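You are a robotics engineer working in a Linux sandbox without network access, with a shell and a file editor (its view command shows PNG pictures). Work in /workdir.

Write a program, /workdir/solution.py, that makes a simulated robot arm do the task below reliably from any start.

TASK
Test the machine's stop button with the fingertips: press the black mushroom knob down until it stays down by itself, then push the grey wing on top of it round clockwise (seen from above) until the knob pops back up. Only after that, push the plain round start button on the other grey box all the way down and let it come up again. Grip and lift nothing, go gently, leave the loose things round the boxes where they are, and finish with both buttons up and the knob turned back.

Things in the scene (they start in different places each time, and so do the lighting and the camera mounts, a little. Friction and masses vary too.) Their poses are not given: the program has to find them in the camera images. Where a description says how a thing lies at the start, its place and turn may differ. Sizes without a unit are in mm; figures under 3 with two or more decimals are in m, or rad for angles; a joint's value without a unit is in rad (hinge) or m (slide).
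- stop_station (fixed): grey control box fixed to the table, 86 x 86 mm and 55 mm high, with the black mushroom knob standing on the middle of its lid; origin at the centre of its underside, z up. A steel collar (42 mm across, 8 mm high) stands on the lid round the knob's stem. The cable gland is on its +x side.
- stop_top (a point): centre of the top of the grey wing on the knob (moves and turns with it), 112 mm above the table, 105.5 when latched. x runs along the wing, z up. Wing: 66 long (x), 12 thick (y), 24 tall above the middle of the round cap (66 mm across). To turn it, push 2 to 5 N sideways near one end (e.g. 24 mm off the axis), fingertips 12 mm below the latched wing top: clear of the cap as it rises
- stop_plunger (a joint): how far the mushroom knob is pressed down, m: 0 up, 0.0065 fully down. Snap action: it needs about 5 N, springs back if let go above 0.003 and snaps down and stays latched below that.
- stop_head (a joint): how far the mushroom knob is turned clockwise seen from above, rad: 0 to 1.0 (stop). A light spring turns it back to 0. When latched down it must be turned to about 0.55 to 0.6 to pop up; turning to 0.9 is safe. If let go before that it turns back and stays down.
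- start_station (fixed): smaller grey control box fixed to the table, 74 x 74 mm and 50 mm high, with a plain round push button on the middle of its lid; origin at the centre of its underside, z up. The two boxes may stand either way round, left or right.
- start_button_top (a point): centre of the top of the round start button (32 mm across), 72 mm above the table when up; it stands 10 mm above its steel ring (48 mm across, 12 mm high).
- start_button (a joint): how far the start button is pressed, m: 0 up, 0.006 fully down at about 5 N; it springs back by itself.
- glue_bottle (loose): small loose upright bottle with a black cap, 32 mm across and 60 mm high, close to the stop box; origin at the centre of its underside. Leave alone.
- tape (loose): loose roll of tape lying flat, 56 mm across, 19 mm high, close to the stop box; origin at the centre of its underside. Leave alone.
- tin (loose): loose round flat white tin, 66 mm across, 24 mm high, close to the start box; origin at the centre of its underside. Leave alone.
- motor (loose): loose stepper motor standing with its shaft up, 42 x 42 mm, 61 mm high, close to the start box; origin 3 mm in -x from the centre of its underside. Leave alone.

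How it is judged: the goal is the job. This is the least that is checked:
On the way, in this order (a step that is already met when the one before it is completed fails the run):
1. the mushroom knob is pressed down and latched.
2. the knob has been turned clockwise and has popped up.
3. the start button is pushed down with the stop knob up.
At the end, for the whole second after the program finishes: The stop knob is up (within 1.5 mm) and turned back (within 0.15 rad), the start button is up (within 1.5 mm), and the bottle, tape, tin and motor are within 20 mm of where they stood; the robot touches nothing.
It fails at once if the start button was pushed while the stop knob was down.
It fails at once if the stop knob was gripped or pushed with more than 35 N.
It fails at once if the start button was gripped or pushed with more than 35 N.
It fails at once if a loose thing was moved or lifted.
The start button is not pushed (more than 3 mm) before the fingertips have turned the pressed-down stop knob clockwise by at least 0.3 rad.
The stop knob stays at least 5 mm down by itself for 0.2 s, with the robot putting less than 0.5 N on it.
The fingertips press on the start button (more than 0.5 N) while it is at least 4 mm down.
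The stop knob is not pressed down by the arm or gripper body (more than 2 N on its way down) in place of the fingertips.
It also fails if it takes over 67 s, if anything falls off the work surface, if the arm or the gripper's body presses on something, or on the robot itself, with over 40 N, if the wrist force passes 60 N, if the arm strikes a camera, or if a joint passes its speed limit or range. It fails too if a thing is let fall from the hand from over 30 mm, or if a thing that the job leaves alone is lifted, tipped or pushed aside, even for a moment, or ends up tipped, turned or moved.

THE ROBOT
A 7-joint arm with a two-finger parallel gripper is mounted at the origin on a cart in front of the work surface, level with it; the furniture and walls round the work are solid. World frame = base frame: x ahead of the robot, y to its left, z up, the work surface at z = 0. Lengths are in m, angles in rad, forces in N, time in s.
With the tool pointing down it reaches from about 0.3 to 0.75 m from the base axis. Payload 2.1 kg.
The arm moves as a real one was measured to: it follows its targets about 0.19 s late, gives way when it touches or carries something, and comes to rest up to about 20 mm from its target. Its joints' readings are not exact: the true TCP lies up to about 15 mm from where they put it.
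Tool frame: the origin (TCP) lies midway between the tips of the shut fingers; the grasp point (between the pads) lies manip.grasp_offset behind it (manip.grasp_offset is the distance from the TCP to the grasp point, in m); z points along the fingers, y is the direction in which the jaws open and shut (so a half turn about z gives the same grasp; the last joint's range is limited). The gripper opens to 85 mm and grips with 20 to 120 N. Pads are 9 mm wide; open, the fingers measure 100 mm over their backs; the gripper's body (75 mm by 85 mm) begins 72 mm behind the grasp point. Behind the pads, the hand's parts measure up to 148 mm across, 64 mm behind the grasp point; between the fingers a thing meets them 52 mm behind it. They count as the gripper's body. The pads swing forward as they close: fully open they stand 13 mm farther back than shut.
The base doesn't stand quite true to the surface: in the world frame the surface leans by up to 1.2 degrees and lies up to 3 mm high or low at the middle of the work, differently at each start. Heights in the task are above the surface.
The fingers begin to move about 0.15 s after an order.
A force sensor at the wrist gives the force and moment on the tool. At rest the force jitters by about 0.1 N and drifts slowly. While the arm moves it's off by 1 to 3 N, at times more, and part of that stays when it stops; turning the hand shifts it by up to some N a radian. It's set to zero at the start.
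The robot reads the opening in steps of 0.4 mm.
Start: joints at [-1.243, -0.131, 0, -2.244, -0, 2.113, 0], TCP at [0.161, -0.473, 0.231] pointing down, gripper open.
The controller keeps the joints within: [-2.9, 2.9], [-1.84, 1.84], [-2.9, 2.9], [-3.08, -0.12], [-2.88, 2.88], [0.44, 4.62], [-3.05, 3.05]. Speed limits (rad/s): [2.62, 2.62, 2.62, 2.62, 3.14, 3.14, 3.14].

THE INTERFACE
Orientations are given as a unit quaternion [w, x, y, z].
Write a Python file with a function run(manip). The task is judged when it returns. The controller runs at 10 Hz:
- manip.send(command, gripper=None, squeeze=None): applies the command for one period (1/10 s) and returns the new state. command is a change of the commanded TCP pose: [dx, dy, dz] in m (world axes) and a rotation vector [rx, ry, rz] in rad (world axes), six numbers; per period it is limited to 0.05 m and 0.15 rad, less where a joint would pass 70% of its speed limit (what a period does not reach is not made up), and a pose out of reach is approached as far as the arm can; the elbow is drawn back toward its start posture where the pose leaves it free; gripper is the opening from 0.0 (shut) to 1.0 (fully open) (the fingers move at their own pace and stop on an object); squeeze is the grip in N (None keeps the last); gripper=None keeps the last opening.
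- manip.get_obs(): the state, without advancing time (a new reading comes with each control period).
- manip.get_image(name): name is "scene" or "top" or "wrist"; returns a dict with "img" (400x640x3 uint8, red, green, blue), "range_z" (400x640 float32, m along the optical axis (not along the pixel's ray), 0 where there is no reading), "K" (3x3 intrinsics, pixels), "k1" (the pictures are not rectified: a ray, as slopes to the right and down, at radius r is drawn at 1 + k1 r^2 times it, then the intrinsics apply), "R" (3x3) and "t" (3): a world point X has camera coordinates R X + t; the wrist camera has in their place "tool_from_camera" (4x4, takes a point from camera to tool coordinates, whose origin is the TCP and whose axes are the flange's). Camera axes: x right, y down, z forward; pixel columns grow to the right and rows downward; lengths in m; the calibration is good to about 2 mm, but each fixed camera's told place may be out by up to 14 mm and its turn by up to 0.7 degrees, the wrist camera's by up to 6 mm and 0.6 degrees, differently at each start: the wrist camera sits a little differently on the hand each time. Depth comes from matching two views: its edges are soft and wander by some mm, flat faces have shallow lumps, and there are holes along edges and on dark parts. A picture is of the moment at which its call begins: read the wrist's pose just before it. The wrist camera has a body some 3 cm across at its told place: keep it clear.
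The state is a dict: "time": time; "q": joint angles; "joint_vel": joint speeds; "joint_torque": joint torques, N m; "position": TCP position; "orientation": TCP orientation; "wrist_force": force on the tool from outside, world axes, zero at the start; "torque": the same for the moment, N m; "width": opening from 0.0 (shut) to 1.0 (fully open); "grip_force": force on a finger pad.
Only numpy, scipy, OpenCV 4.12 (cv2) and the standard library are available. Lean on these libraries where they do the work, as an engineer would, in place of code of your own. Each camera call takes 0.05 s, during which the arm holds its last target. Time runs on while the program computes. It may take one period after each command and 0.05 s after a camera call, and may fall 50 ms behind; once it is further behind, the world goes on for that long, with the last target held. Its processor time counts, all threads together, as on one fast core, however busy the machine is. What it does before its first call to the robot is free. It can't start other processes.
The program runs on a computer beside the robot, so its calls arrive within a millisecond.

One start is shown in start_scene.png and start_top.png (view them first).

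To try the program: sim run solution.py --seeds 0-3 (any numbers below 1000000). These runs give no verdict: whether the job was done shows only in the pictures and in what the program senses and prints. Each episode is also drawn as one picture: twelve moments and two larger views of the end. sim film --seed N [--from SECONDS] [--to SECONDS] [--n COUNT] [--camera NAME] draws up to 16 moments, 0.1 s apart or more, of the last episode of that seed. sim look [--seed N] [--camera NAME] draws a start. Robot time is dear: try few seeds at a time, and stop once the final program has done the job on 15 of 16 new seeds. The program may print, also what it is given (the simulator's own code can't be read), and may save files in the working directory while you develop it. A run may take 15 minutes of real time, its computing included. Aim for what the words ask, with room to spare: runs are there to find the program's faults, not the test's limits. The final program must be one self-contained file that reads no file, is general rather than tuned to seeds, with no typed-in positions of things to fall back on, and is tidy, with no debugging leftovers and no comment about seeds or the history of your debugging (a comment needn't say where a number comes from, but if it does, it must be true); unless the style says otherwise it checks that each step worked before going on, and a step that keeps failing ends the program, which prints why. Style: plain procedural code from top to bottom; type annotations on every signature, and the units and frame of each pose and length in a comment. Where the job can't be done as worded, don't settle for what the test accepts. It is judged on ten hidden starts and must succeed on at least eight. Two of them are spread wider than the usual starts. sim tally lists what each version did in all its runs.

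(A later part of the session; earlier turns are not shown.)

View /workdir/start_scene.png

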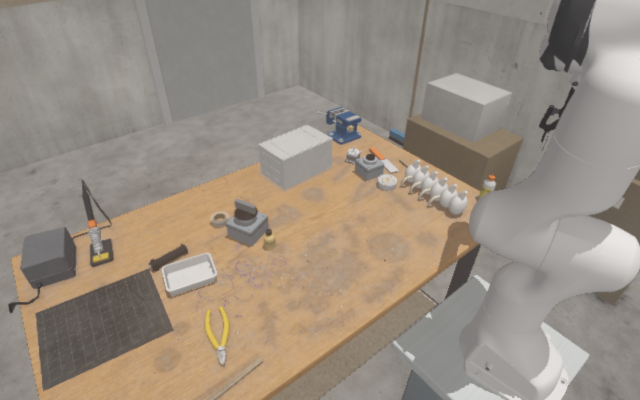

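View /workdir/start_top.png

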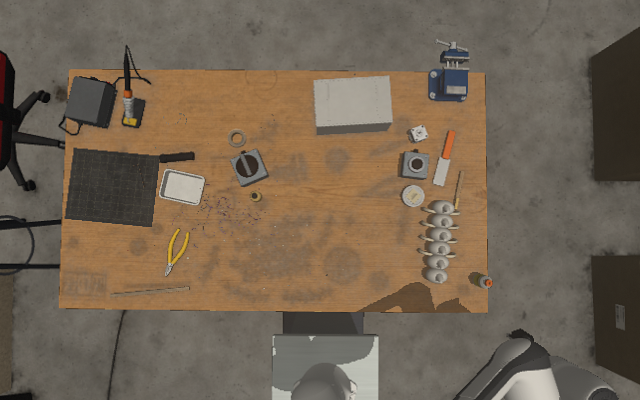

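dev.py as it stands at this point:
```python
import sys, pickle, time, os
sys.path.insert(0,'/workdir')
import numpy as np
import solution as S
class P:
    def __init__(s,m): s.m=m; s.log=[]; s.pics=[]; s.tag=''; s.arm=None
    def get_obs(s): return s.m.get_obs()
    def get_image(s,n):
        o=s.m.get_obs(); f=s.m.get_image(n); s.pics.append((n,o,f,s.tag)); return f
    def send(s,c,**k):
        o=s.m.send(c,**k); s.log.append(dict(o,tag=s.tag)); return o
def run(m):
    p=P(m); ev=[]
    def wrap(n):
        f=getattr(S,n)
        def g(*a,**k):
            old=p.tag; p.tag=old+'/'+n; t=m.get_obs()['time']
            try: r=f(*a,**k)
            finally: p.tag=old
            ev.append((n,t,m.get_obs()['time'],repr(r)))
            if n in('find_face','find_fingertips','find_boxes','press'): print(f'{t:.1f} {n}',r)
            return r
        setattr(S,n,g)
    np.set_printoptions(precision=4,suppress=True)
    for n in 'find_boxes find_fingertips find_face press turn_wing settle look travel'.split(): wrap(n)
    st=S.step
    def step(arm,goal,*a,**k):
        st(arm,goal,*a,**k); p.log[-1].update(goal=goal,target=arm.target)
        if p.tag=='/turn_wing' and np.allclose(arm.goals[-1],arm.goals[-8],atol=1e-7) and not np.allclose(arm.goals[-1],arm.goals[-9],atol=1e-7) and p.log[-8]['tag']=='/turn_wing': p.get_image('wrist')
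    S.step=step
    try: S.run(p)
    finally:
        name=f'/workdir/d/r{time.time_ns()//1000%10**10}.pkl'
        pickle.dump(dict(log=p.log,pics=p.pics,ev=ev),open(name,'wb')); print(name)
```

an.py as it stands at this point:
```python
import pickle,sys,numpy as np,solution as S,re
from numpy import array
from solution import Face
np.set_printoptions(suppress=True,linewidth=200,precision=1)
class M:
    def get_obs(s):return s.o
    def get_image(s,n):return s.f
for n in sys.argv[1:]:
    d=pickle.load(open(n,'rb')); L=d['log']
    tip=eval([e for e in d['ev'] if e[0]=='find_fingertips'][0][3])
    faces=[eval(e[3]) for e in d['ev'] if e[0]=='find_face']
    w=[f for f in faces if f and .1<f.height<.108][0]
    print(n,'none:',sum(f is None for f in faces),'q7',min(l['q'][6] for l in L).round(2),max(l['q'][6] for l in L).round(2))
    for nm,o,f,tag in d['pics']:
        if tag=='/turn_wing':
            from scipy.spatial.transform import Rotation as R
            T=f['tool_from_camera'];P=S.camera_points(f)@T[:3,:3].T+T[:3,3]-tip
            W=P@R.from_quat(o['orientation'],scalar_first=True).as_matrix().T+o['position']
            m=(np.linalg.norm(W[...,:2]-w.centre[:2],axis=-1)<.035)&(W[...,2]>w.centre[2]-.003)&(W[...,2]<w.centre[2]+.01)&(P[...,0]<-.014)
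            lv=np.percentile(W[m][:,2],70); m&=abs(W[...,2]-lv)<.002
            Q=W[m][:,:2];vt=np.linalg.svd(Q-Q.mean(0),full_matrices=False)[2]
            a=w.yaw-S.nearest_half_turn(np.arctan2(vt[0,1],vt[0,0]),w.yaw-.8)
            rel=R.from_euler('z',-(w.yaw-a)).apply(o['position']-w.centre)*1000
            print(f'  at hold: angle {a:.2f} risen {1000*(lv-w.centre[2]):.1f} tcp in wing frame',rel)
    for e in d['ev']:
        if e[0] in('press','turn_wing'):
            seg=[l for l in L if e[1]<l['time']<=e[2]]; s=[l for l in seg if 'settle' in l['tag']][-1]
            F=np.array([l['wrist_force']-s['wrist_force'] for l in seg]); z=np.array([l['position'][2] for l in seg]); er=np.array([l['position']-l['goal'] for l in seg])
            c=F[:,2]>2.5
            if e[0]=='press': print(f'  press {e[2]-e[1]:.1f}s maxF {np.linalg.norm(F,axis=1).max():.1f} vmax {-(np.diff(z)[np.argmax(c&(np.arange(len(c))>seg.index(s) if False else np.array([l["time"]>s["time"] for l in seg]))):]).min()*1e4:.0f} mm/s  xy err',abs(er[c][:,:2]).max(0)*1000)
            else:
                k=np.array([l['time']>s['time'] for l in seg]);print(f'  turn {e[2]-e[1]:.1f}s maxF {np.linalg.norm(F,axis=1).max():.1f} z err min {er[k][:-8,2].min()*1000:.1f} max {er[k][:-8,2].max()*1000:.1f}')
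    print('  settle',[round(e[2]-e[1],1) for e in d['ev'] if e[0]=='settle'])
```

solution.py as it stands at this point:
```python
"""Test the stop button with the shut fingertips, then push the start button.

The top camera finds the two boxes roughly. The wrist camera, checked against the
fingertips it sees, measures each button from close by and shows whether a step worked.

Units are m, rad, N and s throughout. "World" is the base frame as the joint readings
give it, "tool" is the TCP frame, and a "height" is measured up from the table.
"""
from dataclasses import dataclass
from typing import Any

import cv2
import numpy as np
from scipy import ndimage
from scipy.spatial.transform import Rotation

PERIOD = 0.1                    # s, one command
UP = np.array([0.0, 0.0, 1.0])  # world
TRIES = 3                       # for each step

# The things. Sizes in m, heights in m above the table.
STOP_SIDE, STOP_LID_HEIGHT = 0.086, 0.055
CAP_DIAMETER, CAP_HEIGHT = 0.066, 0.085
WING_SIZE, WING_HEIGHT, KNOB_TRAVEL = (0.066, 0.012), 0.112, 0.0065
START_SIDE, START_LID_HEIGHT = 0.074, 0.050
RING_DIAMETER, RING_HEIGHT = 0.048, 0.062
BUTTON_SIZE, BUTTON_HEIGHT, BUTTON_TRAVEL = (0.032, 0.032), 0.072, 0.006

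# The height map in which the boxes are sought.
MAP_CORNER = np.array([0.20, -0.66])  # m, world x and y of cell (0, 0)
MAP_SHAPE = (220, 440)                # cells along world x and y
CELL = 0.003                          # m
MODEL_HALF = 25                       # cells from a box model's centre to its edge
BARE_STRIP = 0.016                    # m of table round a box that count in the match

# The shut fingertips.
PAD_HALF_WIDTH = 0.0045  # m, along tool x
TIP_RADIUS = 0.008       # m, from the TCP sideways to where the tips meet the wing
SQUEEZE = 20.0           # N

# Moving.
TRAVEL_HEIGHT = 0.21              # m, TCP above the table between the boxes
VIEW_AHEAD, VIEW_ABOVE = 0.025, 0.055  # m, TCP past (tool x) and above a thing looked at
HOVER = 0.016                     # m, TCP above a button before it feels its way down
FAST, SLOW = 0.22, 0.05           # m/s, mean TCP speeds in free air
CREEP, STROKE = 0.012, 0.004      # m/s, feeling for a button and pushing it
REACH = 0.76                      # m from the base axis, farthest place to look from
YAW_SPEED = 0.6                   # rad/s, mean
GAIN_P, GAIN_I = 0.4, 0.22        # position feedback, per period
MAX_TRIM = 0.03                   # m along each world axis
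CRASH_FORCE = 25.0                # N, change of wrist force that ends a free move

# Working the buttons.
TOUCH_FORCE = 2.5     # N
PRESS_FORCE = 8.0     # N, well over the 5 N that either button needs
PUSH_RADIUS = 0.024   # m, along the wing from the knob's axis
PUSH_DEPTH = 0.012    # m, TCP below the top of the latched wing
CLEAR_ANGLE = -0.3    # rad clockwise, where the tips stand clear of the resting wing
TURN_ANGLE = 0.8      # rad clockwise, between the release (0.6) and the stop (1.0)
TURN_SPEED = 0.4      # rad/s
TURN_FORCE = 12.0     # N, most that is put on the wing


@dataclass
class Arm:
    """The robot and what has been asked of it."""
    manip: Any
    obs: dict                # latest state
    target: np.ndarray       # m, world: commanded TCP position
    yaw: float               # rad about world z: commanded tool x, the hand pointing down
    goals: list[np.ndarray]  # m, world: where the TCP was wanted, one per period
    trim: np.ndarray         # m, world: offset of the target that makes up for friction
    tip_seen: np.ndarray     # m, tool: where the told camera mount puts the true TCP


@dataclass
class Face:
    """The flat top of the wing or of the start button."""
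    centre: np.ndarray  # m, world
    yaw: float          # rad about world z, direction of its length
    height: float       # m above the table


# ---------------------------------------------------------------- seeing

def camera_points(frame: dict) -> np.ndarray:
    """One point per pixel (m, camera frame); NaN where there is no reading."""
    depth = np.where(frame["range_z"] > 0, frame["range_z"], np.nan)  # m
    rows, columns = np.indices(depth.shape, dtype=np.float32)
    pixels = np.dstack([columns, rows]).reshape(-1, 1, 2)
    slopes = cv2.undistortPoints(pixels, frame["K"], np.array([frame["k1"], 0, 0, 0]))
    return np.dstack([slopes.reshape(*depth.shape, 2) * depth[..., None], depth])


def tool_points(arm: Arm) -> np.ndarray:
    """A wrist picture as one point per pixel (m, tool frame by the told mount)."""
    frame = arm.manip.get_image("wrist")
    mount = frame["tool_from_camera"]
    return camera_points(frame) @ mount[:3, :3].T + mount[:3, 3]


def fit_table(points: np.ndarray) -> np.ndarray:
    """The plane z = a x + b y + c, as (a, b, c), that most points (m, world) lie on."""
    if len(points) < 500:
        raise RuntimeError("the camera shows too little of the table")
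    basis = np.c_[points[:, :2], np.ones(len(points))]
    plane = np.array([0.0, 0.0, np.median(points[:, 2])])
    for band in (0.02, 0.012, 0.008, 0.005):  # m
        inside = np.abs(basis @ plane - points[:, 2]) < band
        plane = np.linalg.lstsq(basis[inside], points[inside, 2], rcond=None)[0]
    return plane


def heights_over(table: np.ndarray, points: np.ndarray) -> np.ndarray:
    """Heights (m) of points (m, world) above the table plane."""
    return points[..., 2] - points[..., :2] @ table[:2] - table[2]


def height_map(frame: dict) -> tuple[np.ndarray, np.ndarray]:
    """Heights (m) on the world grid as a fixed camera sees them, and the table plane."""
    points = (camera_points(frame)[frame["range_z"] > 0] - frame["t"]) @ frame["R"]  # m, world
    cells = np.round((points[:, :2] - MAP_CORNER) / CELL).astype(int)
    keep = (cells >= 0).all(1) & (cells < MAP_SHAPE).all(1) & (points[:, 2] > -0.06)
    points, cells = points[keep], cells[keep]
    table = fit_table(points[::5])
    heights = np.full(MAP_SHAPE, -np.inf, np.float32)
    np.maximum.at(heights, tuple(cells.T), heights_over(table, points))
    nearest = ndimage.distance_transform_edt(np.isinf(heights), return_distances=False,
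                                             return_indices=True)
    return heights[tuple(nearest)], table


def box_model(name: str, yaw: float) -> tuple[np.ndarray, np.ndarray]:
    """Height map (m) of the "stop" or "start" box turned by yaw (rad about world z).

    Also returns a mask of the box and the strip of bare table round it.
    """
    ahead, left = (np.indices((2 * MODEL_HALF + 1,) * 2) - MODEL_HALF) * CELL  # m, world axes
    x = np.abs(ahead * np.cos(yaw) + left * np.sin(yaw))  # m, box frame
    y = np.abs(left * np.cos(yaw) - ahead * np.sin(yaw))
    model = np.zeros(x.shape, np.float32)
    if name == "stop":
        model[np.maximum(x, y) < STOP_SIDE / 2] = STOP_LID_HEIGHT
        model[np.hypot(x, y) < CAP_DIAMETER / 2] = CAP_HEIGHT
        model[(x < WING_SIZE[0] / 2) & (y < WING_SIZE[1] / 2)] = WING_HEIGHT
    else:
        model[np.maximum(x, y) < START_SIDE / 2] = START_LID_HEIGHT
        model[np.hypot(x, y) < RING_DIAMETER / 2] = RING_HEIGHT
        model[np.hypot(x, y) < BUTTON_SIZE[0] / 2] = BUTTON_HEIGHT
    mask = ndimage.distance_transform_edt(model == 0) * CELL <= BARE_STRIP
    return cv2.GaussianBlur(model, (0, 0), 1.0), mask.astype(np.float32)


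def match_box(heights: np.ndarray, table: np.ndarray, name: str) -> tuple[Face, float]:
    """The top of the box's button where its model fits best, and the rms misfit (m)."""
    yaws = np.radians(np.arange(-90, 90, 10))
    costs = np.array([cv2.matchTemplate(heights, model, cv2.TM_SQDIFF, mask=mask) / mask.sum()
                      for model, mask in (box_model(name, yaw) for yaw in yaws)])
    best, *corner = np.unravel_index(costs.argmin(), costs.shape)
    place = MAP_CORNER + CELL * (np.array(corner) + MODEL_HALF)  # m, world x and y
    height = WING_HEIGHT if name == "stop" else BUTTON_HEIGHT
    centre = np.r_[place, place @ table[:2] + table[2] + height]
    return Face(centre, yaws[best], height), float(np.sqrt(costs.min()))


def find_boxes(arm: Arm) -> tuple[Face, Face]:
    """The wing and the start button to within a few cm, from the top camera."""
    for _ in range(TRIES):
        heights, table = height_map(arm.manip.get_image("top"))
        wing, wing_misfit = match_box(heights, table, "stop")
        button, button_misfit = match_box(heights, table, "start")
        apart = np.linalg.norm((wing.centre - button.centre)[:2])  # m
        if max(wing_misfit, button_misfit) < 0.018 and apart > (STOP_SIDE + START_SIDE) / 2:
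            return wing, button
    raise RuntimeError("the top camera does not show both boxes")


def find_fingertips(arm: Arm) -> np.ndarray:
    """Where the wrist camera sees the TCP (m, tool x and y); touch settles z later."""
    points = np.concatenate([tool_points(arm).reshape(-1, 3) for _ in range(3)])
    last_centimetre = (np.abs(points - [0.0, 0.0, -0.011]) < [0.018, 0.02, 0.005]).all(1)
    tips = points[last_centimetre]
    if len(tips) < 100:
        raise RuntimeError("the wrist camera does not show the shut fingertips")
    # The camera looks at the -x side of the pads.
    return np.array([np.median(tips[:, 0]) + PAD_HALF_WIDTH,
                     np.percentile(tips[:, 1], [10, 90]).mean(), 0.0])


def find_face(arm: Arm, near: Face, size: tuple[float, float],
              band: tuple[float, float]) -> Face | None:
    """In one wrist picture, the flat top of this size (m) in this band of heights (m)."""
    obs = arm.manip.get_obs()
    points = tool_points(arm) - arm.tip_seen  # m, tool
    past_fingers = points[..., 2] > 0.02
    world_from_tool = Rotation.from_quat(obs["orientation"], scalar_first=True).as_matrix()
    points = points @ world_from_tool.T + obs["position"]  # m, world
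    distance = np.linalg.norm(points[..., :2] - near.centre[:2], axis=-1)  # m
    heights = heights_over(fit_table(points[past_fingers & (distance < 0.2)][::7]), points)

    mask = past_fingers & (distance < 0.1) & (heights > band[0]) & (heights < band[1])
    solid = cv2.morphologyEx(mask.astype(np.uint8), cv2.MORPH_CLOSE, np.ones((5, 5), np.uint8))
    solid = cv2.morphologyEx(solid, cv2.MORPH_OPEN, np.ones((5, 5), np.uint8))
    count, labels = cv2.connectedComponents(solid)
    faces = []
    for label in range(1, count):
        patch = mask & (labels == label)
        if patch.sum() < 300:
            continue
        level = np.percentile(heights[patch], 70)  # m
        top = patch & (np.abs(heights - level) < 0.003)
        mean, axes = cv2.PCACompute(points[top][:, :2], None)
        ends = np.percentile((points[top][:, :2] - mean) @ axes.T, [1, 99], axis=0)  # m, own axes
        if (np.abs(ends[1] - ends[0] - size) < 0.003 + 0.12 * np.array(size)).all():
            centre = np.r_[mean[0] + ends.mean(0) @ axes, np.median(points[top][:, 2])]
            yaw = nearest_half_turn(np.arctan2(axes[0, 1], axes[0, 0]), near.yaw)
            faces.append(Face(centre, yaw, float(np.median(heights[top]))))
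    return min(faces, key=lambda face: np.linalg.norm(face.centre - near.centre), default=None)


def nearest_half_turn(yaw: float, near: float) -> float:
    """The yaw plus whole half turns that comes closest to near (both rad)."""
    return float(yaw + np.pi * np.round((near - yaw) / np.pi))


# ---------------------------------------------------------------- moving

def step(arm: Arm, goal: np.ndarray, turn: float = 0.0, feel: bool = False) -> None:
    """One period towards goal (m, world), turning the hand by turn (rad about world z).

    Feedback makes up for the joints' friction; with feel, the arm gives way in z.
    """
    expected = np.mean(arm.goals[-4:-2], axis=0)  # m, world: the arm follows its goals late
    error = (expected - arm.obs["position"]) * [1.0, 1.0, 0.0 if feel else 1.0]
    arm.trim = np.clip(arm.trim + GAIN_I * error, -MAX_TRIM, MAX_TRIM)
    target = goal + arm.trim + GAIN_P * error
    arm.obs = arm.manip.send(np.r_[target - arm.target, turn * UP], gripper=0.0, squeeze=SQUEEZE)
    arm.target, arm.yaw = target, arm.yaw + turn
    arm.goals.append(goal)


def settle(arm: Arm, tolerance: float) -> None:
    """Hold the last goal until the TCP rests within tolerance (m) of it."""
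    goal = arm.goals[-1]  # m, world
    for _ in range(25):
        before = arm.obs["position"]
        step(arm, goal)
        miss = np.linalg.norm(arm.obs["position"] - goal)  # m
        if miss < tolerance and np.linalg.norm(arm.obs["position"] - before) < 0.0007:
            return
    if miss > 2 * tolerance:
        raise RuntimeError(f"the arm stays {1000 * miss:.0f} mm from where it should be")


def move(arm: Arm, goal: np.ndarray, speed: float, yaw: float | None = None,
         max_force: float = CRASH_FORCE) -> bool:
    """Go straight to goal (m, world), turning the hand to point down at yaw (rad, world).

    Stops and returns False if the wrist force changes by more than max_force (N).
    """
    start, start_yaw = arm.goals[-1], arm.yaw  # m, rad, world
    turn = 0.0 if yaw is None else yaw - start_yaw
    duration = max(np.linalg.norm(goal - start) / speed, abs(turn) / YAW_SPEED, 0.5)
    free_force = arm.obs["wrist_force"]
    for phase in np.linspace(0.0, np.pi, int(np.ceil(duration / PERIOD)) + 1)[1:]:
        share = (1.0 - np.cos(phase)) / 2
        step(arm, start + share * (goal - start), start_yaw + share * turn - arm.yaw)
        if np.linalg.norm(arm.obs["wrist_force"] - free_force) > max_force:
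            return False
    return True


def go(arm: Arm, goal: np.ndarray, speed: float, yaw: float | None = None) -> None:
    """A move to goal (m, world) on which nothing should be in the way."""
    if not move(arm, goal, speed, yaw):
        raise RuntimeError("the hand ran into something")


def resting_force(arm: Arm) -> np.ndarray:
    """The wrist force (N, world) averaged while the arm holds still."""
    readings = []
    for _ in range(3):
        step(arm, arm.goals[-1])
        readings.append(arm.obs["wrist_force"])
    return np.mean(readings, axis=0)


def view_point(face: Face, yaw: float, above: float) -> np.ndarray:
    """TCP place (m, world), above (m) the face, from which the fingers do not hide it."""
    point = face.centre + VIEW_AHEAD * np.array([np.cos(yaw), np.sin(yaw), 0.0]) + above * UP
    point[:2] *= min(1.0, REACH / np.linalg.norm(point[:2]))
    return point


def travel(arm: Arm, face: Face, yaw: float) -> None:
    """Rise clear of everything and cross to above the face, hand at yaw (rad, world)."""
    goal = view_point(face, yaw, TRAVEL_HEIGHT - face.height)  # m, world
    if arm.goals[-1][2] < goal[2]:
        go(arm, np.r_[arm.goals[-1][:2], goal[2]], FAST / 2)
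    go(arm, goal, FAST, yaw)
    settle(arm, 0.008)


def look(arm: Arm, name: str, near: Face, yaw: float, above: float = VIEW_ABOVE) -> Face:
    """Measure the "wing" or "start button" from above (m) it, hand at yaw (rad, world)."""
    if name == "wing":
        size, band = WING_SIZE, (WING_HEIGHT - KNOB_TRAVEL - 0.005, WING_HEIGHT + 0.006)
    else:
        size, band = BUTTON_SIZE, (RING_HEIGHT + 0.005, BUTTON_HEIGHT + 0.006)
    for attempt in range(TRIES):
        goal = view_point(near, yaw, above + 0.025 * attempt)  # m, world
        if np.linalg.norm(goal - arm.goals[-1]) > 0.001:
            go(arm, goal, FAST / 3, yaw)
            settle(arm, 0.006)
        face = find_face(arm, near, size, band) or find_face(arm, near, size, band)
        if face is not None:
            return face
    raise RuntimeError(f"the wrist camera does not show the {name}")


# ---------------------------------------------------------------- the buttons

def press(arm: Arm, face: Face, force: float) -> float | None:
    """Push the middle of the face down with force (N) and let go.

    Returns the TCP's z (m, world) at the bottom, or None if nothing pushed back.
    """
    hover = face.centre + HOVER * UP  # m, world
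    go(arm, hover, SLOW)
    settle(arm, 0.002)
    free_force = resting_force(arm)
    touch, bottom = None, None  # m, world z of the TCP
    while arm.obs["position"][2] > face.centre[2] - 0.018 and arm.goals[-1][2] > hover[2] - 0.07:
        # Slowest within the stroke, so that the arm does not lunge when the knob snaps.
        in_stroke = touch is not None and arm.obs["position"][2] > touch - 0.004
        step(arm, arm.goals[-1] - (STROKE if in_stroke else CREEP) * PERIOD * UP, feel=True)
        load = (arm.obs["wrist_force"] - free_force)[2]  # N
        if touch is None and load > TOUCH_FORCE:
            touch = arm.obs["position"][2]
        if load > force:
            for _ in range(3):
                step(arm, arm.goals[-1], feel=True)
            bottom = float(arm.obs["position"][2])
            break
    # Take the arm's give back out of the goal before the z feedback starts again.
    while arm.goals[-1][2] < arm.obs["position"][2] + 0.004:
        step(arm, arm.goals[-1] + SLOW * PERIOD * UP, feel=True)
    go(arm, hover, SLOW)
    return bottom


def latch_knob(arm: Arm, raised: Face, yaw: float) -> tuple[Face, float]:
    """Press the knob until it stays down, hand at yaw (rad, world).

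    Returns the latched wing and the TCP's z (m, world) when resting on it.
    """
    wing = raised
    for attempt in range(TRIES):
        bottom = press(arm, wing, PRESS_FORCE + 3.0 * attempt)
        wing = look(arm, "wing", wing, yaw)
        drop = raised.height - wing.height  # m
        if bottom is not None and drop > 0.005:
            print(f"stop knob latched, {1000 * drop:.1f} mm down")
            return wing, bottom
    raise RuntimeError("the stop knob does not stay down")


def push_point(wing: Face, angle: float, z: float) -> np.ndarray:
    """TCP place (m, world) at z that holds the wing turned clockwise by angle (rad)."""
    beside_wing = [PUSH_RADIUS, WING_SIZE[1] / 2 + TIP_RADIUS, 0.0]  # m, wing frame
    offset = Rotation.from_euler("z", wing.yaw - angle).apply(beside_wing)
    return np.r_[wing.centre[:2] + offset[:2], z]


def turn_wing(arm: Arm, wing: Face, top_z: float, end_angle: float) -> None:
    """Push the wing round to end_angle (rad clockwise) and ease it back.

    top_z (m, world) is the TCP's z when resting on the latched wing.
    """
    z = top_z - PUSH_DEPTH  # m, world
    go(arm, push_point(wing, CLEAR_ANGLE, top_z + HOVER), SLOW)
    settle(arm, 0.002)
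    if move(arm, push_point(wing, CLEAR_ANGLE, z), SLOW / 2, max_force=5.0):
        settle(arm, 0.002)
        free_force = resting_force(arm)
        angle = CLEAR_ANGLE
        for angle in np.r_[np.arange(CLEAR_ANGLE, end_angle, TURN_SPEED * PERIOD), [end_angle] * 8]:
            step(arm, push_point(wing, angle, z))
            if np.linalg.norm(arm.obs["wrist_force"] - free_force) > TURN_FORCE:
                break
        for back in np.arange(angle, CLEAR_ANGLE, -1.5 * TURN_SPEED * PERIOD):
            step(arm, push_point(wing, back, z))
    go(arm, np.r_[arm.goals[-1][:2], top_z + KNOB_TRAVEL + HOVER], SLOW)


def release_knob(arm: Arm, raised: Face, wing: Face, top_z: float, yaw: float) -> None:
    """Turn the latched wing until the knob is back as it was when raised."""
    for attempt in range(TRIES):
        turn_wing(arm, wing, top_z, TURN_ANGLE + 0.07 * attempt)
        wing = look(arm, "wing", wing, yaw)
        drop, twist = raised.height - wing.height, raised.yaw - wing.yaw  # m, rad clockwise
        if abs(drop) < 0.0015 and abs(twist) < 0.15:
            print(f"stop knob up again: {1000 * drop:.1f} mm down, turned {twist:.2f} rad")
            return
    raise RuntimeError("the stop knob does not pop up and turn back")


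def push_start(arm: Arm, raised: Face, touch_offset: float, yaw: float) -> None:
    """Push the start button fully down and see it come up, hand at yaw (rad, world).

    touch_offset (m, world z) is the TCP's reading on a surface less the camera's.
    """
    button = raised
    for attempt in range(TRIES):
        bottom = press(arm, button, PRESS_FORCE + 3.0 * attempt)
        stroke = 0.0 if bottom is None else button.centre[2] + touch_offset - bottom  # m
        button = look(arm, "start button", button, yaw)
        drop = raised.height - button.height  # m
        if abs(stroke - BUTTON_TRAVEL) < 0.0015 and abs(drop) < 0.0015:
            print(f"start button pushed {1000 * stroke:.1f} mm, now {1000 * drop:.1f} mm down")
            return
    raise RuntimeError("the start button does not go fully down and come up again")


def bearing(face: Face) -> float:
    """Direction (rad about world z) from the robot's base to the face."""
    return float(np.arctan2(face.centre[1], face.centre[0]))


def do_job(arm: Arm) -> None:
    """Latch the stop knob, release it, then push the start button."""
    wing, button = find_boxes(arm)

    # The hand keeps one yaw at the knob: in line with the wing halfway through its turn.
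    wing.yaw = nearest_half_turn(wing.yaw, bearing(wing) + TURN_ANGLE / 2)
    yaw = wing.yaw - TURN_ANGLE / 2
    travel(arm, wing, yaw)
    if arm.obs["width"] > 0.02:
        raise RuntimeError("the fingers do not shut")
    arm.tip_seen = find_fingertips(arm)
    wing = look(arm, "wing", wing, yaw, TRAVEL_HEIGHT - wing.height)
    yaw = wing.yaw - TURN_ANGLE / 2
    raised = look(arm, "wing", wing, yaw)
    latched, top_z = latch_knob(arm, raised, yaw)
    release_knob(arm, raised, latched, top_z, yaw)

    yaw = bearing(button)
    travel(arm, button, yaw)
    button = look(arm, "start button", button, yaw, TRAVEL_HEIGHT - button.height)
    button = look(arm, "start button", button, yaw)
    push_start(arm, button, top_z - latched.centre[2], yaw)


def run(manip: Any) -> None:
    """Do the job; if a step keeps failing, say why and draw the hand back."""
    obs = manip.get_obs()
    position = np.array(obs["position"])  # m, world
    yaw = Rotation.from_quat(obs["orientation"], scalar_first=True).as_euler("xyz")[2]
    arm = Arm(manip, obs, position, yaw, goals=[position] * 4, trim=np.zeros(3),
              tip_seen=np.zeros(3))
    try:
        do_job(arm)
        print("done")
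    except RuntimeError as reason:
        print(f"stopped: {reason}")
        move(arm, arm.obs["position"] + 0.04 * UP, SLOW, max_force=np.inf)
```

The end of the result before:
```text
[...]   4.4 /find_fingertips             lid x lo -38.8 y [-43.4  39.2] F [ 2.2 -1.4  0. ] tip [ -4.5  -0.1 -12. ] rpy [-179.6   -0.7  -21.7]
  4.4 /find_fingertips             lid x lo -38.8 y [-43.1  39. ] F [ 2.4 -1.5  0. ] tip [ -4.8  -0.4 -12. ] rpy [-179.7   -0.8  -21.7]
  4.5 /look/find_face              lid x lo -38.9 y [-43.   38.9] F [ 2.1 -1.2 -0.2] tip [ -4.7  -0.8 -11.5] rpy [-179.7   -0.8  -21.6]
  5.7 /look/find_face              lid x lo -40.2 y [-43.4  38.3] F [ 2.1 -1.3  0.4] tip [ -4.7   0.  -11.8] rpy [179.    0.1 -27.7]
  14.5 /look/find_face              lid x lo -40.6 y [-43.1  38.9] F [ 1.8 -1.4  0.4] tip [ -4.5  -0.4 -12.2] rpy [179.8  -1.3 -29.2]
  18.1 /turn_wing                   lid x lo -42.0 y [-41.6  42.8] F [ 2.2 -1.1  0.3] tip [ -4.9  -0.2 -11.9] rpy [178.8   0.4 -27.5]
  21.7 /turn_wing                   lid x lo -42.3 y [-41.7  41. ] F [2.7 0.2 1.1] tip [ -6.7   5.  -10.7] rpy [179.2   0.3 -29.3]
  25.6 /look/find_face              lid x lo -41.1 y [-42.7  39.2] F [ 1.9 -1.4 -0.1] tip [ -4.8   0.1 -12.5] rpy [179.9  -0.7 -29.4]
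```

```bash
cd /workdir; python3 - <<'E'
s=open('solution.py').read()
def rep(a,b):
    global s
    assert s.count(a)==1,a
    s=s.replace(a,b)
rep('''def fit_table(''','''def wrist_view(arm: Arm) -> tuple[np.ndarray, np.ndarray]:
    """A wrist picture as one point per pixel (m): in the tool frame and in the world."""
    obs = arm.manip.get_obs()
    points = tool_points(arm) - arm.tip_seen
    world_from_tool = Rotation.from_quat(obs["orientation"], scalar_first=True).as_matrix()
    return points, points @ world_from_tool.T + obs["position"]


def fit_table(''')
rep('''    obs = arm.manip.get_obs()
    points = tool_points(arm) - arm.tip_seen  # m, tool
    past_fingers = points[..., 2] > 0.02
    world_from_tool = Rotation.from_quat(obs["orientation"], scalar_first=True).as_matrix()
    points = points @ world_from_tool.T + obs["position"]  # m, world
''','''    in_tool, points = wrist_view(arm)  # m: tool, world
    past_fingers = in_tool[..., 2] > 0.02
''')
rep('''def nearest_half_turn(yaw: float, near: float) -> float:
    """The yaw plus whole half turns that comes closest to near (both rad)."""
    return float(yaw + np.pi * np.round((near - yaw) / np.pi))
''','''def wing_angle(arm: Arm, latched: Face) -> float:
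    """How far (rad clockwise) the wing beside the fingertips is turned; 0 if not seen."""
    in_tool, points = wrist_view(arm)  # m: tool, world
    offsets = points[in_tool[..., 0] < -0.016] - latched.centre  # m, world axes; fingers left out
    offsets = offsets[(np.linalg.norm(offsets[:, :2], axis=1) < WING_SIZE[0] / 2 + 0.005)
                      & (offsets[:, 2] > -0.004) & (offsets[:, 2] < KNOB_TRAVEL + 0.004)]
    if len(offsets) < 300:
        return 0.0
    top = offsets[np.abs(offsets[:, 2] - np.percentile(offsets[:, 2], 70)) < 0.002]
    _, axes = cv2.PCACompute(top[:, :2], None)
    yaw = nearest_half_turn(np.arctan2(axes[0, 1], axes[0, 0]), latched.yaw - TURN_ANGLE / 2)
    return latched.yaw - yaw
''')
rep('''def camera_points(''','''def nearest_half_turn(yaw: float, near: float) -> float:
    """The yaw plus whole half turns that comes closest to near (both rad)."""
    return float(yaw + np.pi * np.round((near - yaw) / np.pi))


def camera_points(''')
a=s.index('def turn_wing'); b=s.index('def release_knob')
s=s[:a]+'''def sweep(arm: Arm, wing: Face, z: float, start: float, end: float,
          free_force: np.ndarray) -> bool:
    """Carry the tips round the knob at z (m, world) from start to end (rad clockwise).

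    Stops and returns False if the wrist force strays too far from free_force (N, world).
    """
    count = int(np.ceil(abs(end - start) / (TURN_SPEED * PERIOD)))
    for angle in np.r_[np.linspace(start, end, count + 1)[1:], [end] * 5]:
        step(arm, push_point(wing, angle, z))
        if np.linalg.norm(arm.obs["wrist_force"] - free_force) > TURN_FORCE:
            return False
    return True


def turn_wing(arm: Arm, wing: Face, top_z: float, wanted: float) -> float:
    """Push the wing round to wanted (rad clockwise) and ease it back; returns the angle seen.

    top_z (m, world) is the TCP's z when resting on the latched wing.
    """
    z = top_z - PUSH_DEPTH  # m, world
    seen = 0.0
    go(arm, push_point(wing, CLEAR_ANGLE, top_z + HOVER), SLOW)
    settle(arm, CLOSE)
    if move(arm, push_point(wing, CLEAR_ANGLE, z), SLOW / 2, max_force=5.0):
        settle(arm, CLOSE)
        free_force = resting_force(arm)
        # Stop a little short, then add what the camera shows to be missing.
        angle, further = CLEAR_ANGLE, wanted - 0.05 - CLEAR_ANGLE  # rad clockwise
        for _ in range(TRIES):
            free = sweep(arm, wing, z, angle, angle + further, free_force)
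            angle += further
            seen = wing_angle(arm, wing)
            further = wanted - seen
            if not free or not 0.06 < further < 0.4:
                break
        if free and seen > wanted / 2:
            sweep(arm, wing, z, angle, CLEAR_ANGLE / 2, free_force)
    go(arm, np.r_[arm.obs["position"][:2], top_z + KNOB_TRAVEL + HOVER], SLOW)
    return seen


'''+s[b:]
rep('''        turn_wing(arm, wing, top_z, TURN_ANGLE + 0.07 * attempt)
''','''        turned = turn_wing(arm, wing, top_z, TURN_ANGLE + 0.05 * attempt)
''')
rep('''            print(f"stop knob up again: {1000 * drop:.1f} mm down, turned {twist:.2f} rad")
''','''            print(f"wing turned {turned:.2f} rad; knob now {1000 * drop:.1f} mm down "
                  f"and turned {twist:.2f} rad")
''')
rep("    settle(arm, 0.002)\n","    settle(arm, CLOSE)\n")
rep("settle(arm, 0.008)","settle(arm, NEAR)")
rep("settle(arm, 0.006)","settle(arm, NEAR)")
rep("miss > 2 * tolerance","miss > 3 * tolerance")
rep("CLEAR_ANGLE = -0.3 ","CLEAR_ANGLE = -0.4 ")
rep("TURN_SPEED = 0.4 ","TURN_SPEED = 0.45")
a=s.index('# Moving.'); b=s.index('# Working the buttons')
s=s[:a]+'''# Moving.
TRAVEL_HEIGHT = 0.21          # m, TCP above the table between the boxes
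VIEW_ABOVE = 0.055            # m, TCP above a thing looked at
VIEW_AHEAD = 0.025            # m along tool x, TCP past a thing looked at
REACH = 0.76                  # m from the base axis, farthest place to look from
HOVER = 0.016                 # m, TCP above a button before it feels its way down
NEAR, CLOSE = 0.007, 0.0025   # m, miss allowed before looking and before touching
FAST, SLOW = 0.22, 0.05       # m/s, mean TCP speeds in free air
CREEP, STROKE = 0.012, 0.004  # m/s, feeling for a button and pushing it
YAW_SPEED = 0.6               # rad/s, mean
GAIN_P, GAIN_I = 0.4, 0.22    # position feedback, per period
MAX_TRIM = 0.03               # m along each world axis
CRASH_FORCE = 25.0            # N, change of wrist force that ends a free move

'''+s[b:]
open('solution.py','w').write(s)
d=open('dev.py').read()
import re
d=re.sub(r"        if p.tag=='/turn_wing'.*\n","",d).replace("'find_boxes find_fingertips","'wing_angle sweep find_boxes find_fingertips").replace("('find_face','find_fingertips','find_boxes','press')","('find_fingertips','wing_angle')")
open('dev.py','w').write(d)
a=open('an.py').read().replace("tag=='/turn_wing'","tag=='/turn_wing/wing_angle'")
a=a.replace("    for nm,o,f,tag","    print('  wing',w.centre*1000,round(w.yaw,2),'button',faces[-1].centre*1000,'touch offset',round(1000*(eval([e for e in d['ev'] if e[0]=='press'][0][3])-w.centre[2]),1))\n    for nm,o,f,tag")
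open('an.py','w').write(a)
E
sim run dev.py --seeds 4-7 | tee o.txt; python3 an.py $(grep -o '/workdir/d/r.*pkl' o.txt)
```

```text
seed 4: ran (42.83 s, 0.17 s of it while the program computed)
  peaks (forces smoothed over 0.04 s; joint_speed as a share of its limit): {'wrist_N': 10.13, 'joint_speed': 0.25}
  printed:
    4.3 find_fingertips [-0.0002  0.0011  0.    ]
    stop knob latched, 6.6 mm down
    21.3 wing_angle 0.6598554547222987
    22.3 wing_angle 0.7744090103307273
    wing turned 0.77 rad; knob now -0.0 mm down and turned 0.01 rad
    start button pushed 6.1 mm, now 0.1 mm down
    done
    /workdir/d/r7766171653.pkl
seed 5: ran (40.53 s, 0.17 s of it while the program computed)
  peaks (forces smoothed over 0.04 s; joint_speed as a share of its limit): {'wrist_N': 9.89, 'joint_speed': 0.2}
  printed:
    3.7 find_fingertips [-0.0034 -0.0014  0.    ]
    stop knob latched, 6.5 mm down
    21.2 wing_angle 0.7157002588804788
    22.0 wing_angle 0.7623964266095282
    wing turned 0.76 rad; knob now -0.1 mm down and turned -0.01 rad
    start button pushed 6.1 mm, now 0.1 mm down
    done
    /workdir/d/r7764068841.pkl
seed 6: ran (43.5 s, 0.15 s of it while the program computed)
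  peaks (forces smoothed over 0.04 s; joint_speed as a share of its limit): {'wrist_N': 11.01, 'joint_speed': 0.32}
  printed:
    4.2 find_fingertips [ 0.0014 -0.0012  0.    ]
    stop knob latched, 6.6 mm down
    21.2 wing_angle 0.6326330326055096
    22.1 wing_angle 0.9416521616838773
    wing turned 0.94 rad; knob now -0.0 mm down and turned 0.01 rad
    start button pushed 6.3 mm, now 0.0 mm down
    done
    /workdir/d/r7776296839.pkl
seed 7: ran (40.12 s, 0.17 s of it while the program computed)
  peaks (forces smoothed over 0.04 s; joint_speed as a share of its limit): {'wrist_N': 10.22, 'joint_speed': 0.21}
  printed:
    2.9 find_fingertips [0.0017 0.001  0.    ]
    stop knob latched, 6.6 mm down
    19.3 wing_angle 0.6426074611491928
    20.3 wing_angle 0.9543975239296123
    wing turned 0.95 rad; knob now -0.0 mm down and turned -0.00 rad
    start button pushed 6.0 mm, now 0.0 mm down
    done
    /workdir/d/r7771714400.pkl
seed 4 drawn, picture: /workdir/pics/film_13_4.png
seed 5 drawn, picture: /workdir/pics/film_13_5.png
seed 6 drawn, picture: /workdir/pics/film_13_6.png
seed 7 drawn, picture: /workdir/pics/film_13_7.png
4 run
/workdir/d/r7766171653.pkl none: 0 q7 -0.02 0.8
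  wing [601.5 168.7 107.1] -0.09 button [ 665.5 -206.7   75.3] touch offset 6.6
  at hold: angle 0.66 risen 4.7 tcp in wing frame [28.4 14.  -4.3]
  at hold: angle 0.77 risen 5.5 tcp in wing frame [28.2 14.4 -5.8]
  press 7.7s maxF 9.7 vmax 31 mm/s  xy err [1.7 0.5]
  turn 11.5s maxF 3.3 z err min -1.3 max 1.1
  press 8.0s maxF 10.2 vmax 6 mm/s  xy err [1.1 0.3]
  settle [0.5, 0.6, 0.7, 0.3, 0.7, 0.4, 0.5, 0.9, 0.5, 0.8, 0.8]
/workdir/d/r7764068841.pkl none: 0 q7 -0.0 0.8
  wing [595.4 -75.8 106.3] -0.45 button [559.9 104.7  75.8] touch offset 2.6
  at hold: angle 0.71 risen 6.7 tcp in wing frame [28.  15.6 -8.1]
  at hold: angle 0.76 risen 6.6 tcp in wing frame [ 27.6  16.  -11.4]
  press 8.0s maxF 9.8 vmax 36 mm/s  xy err [1.3 0.2]
  turn 11.0s maxF 3.6 z err min -2.6 max 1.4
  press 7.2s maxF 9.0 vmax 6 mm/s  xy err [1.1 0.2]
  settle [0.8, 0.9, 0.8, 0.4, 0.7, 0.3, 0.4, 0.7, 0.3, 0.3, 0.3]
/workdir/d/r7776296839.pkl none: 0 q7 -0.01 0.88
  wing [572.6  87.6 117.8] -0.28 button [ 678.8 -233.3   83.4] touch offset -3.9
  at hold: angle 0.63 risen 4.1 tcp in wing frame [ 28.3  15.  -16. ]
  at hold: angle 0.94 risen 6.6 tcp in wing frame [ 25.1  16.3 -14.6]
  press 7.1s maxF 8.2 vmax 32 mm/s  xy err [0.3 0.2]
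  turn 11.9s maxF 4.4 z err min -2.3 max 1.6
  press 8.6s maxF 10.7 vmax 4 mm/s  xy err [1.2 0.4]
  settle [0.8, 0.7, 0.7, 0.4, 0.8, 0.6, 0.6, 0.9, 0.3, 0.7, 1.1]
/workdir/d/r7771714400.pkl none: 0 q7 -0.0 0.92
  wing [ 527.1 -175.4  109.4] -0.81 button [486.9 231.2  82.2] touch offset -0.3
  at hold: angle 0.64 risen 4.0 tcp in wing frame [ 28.   15.5 -12.7]
  at hold: angle 0.95 risen 6.8 tcp in wing frame [ 24.6  16.4 -11.3]
  press 7.3s maxF 10.0 vmax 28 mm/s  xy err [0.3 0.3]
  turn 11.5s maxF 3.9 z err min -1.9 max 1.2
  press 7.2s maxF 9.5 vmax 7 mm/s  xy err [1.2 0.5]
  settle [0.5, 0.5, 0.7, 0.3, 0.7, 0.3, 0.6, 0.5, 0.3, 0.3, 0.3]
```

```bash
cd /workdir; python3 - <<'E'
s=open('solution.py').read()
def rep(a,b):
    global s
    assert s.count(a)==1,a
    s=s.replace(a,b)
rep('''        angle, further = CLEAR_ANGLE, wanted - 0.05 - CLEAR_ANGLE  # rad clockwise
        for _ in range(TRIES):
            free = sweep(arm, wing, z, angle, angle + further, free_force)
            angle += further
            seen = wing_angle(arm, wing)
            further = wanted - seen
            if not free or not 0.06 < further < 0.4:
                break
''','''        angle, end = CLEAR_ANGLE, wanted - 0.03  # rad clockwise
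        for _ in range(TRIES):
            free = sweep(arm, wing, z, angle, end, free_force)
            seen = wing_angle(arm, wing)
            angle, end = end, tip_angle(arm, wing) + wanted - seen
            if not free or not wanted / 2 < seen < wanted - 0.06:
                break
''')
rep('''    beside_wing = [PUSH_RADIUS, WING_SIZE[1] / 2 + TIP_RADIUS, 0.0]  # m, wing frame
    offset = Rotation.from_euler("z", wing.yaw - angle).apply(beside_wing)
    return np.r_[wing.centre[:2] + offset[:2], z]
''','''    offset = Rotation.from_euler("z", wing.yaw - angle).apply([PUSH_RADIUS, PUSH_SIDE, 0.0])
    return np.r_[wing.centre[:2] + offset[:2], z]


def tip_angle(arm: Arm, wing: Face) -> float:
    """How far (rad clockwise) the tips would hold the wing turned, by the joint readings."""
    x, y, _ = Rotation.from_euler("z", -wing.yaw).apply(arm.obs["position"] - wing.centre)  # m, wing frame
    return float(np.arcsin(min(1.0, PUSH_SIDE / np.hypot(x, y))) - np.arctan2(y, x))
'''.replace('''    x, y, _ = Rotation.from_euler("z", -wing.yaw).apply(arm.obs["position"] - wing.centre)  # m, wing frame
''','''    offset = arm.obs["position"] - wing.centre  # m, world axes
    x, y, _ = Rotation.from_euler("z", -wing.yaw).apply(offset)  # m, frame of the resting wing
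'''))
rep("TIP_RADIUS = 0.008       # m, from the TCP sideways to where the tips meet the wing\n","")
rep("PUSH_DEPTH =","PUSH_SIDE = 0.014     # m, TCP from the wing's middle plane: half the wing, half the tips\nPUSH_DEPTH =")
open('solution.py','w').write(s)
E
sim run dev.py --seeds 6-9 | tee o.txt; python3 an.py $(grep -o '/workdir/d/r.*pkl' o.txt)
```

```bash
cd /workdir; for s in $(seq 100 135); do sim look --seed $s --camera top >/dev/null; done; python3 -c "
import cv2,numpy as np
im=[cv2.imread(f'pics/look_{i}.png')[90:300,180:480] for i in range(100,136)]
cv2.imwrite('m.png',np.vstack([np.hstack(im[i:i+6]) for i in range(0,36,6)]))"
```

View /workdir/m.png

```text
seed 6: ran (42.7 s, 0.15 s of it while the program computed)
  peaks (forces smoothed over 0.04 s; joint_speed as a share of its limit): {'wrist_N': 11.13, 'joint_speed': 0.32}
  printed:
    4.2 find_fingertips [ 0.0014 -0.0012  0.    ]
    stop knob latched, 6.6 mm down
    21.2 wing_angle 0.6475065322230131
    21.9 wing_angle 0.760841827832667
    wing turned 0.76 rad; knob now 0.1 mm down and turned 0.01 rad
    start button pushed 6.3 mm, now -0.0 mm down
    done
    /workdir/d/r8012724295.pkl
seed 7: ran (39.27 s, 0.17 s of it while the program computed)
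  peaks (forces smoothed over 0.04 s; joint_speed as a share of its limit): {'wrist_N': 10.22, 'joint_speed': 0.21}
  printed:
    2.9 find_fingertips [0.0017 0.001  0.    ]
    stop knob latched, 6.6 mm down
    19.3 wing_angle 0.6848396054856838
    20.0 wing_angle 0.8148970323469908
    wing turned 0.81 rad; knob now -0.0 mm down and turned -0.00 rad
    start button pushed 6.0 mm, now 0.0 mm down
    done
    /workdir/d/r8006226753.pkl
seed 8: ran (43.22 s, 0.22 s of it while the program computed)
  peaks (forces smoothed over 0.04 s; joint_speed as a share of its limit): {'wrist_N': 9.84, 'joint_speed': 0.27}
  printed:
    4.6 find_fingertips [0.0018 0.0021 0.    ]
    stop knob latched, 6.6 mm down
    21.9 wing_angle 0.7918999439358301
    wing turned 0.79 rad; knob now -0.1 mm down and turned -0.01 rad
    start button pushed 6.2 mm, now 0.1 mm down
    done
    /workdir/d/r8030577895.pkl
seed 9: ran (40.78 s, 0.28 s of it while the program computed)
  peaks (forces smoothed over 0.04 s; joint_speed as a share of its limit): {'wrist_N': 9.9, 'joint_speed': 0.21}
  printed:
    3.3 find_fingertips [-0.0002 -0.0019  0.    ]
    stop knob latched, 6.6 mm down
    19.9 wing_angle 0.8963536203740858
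    wing turned 0.90 rad; knob now 0.1 mm down and turned -0.01 rad
    start button pushed 5.9 mm, now 0.0 mm down
    done
    /workdir/d/r8022586878.pkl
seed 6 drawn, picture: /workdir/pics/film_17_6.png
seed 7 drawn, picture: /workdir/pics/film_17_7.png
seed 8 drawn, picture: /workdir/pics/film_17_8.png
seed 9 drawn, picture: /workdir/pics/film_17_9.png
4 run
/workdir/d/r8012724295.pkl none: 0 q7 -0.01 0.88
  wing [572.6  87.6 117.8] -0.28 button [ 679.  -233.9   83.5] touch offset -3.9
  at hold: angle 0.65 risen 4.1 tcp in wing frame [ 28.5  15.1 -16. ]
  at hold: angle 0.76 risen 5.5 tcp in wing frame [ 26.9  15.8 -14.8]
  press 7.1s maxF 8.2 vmax 32 mm/s  xy err [0.3 0.2]
  turn 11.3s maxF 4.4 z err min -0.7 max 1.3
  press 8.6s maxF 11.0 vmax 6 mm/s  xy err [3.6 1.2]
  settle [0.8, 0.7, 0.7, 0.4, 0.8, 0.6, 0.4, 0.9, 0.3, 0.7, 1.1]
/workdir/d/r8006226753.pkl none: 1 q7 -0.0 0.92
  wing [ 527.1 -175.4  109.4] -0.81 button [486.7 231.   82.1] touch offset -0.3
  at hold: angle 0.68 risen 4.4 tcp in wing frame [ 27.7  15.7 -12.5]
  at hold: angle 0.82 risen 6.8 tcp in wing frame [ 26.   16.3 -11.8]
  press 7.3s maxF 10.0 vmax 28 mm/s  xy err [0.3 0.3]
  turn 10.8s maxF 3.9 z err min -0.9 max 0.9
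  press 7.1s maxF 9.9 vmax 7 mm/s  xy err [0.7 0.4]
  settle [0.5, 0.5, 0.7, 0.3, 0.7, 0.3, 0.5, 0.5, 0.3, 0.3, 0.3]
/workdir/d/r8030577895.pkl none: 0 q7 -0.03 0.47
  wing [506.7 223.1 114. ] 0.38 button [ 601.6 -237.7   81.8] touch offset -3.1
  at hold: angle 0.79 risen 6.0 tcp in wing frame [ 26.1  15.5 -14.3]
  press 8.1s maxF 9.5 vmax 27 mm/s  xy err [0.5 0.2]
  turn 10.0s maxF 4.1 z err min -3.0 max 1.2
  press 9.1s maxF 8.9 vmax 7 mm/s  xy err [0.9 0.3]
  settle [0.7, 0.7, 0.7, 0.4, 0.5, 0.2, 0.4, 0.9, 0.3, 0.8, 0.4]
/workdir/d/r8022586878.pkl none: 0 q7 -0.1 0.01
  wing [536.3 -90.5 114.9] 0.35 button [599.6 225.2  79.2] touch offset -3.5
  at hold: angle 0.90 risen 6.1 tcp in wing frame [ 24.2  17.9 -14. ]
  press 7.7s maxF 9.6 vmax 28 mm/s  xy err [0.4 0.2]
  turn 9.9s maxF 3.9 z err min -3.3 max 2.0
  press 8.8s maxF 10.0 vmax 7 mm/s  xy err [2.9 1.1]
  settle [0.4, 0.4, 0.4, 0.4, 0.5, 0.2, 0.4, 0.9, 0.3, 0.6, 0.9]
```

```text
[ WARN:0@0.024] global loadsave.cpp:275 findDecoder imread_('pics/look_100.png'): can't open/read file: check file path/integrity
Traceback (most recent call last):
  File "<string>", line 3, in <module>
    im=[cv2.imread(f'pics/look_{i}.png')[90:300,180:480] for i in range(100,136)]
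        ~~~~~~~~~~~~~~~~~~~~~~~~~~~~~~~~^^^^^^^^^^^^^^^^
TypeError: 'NoneType' object is not subscriptable
```

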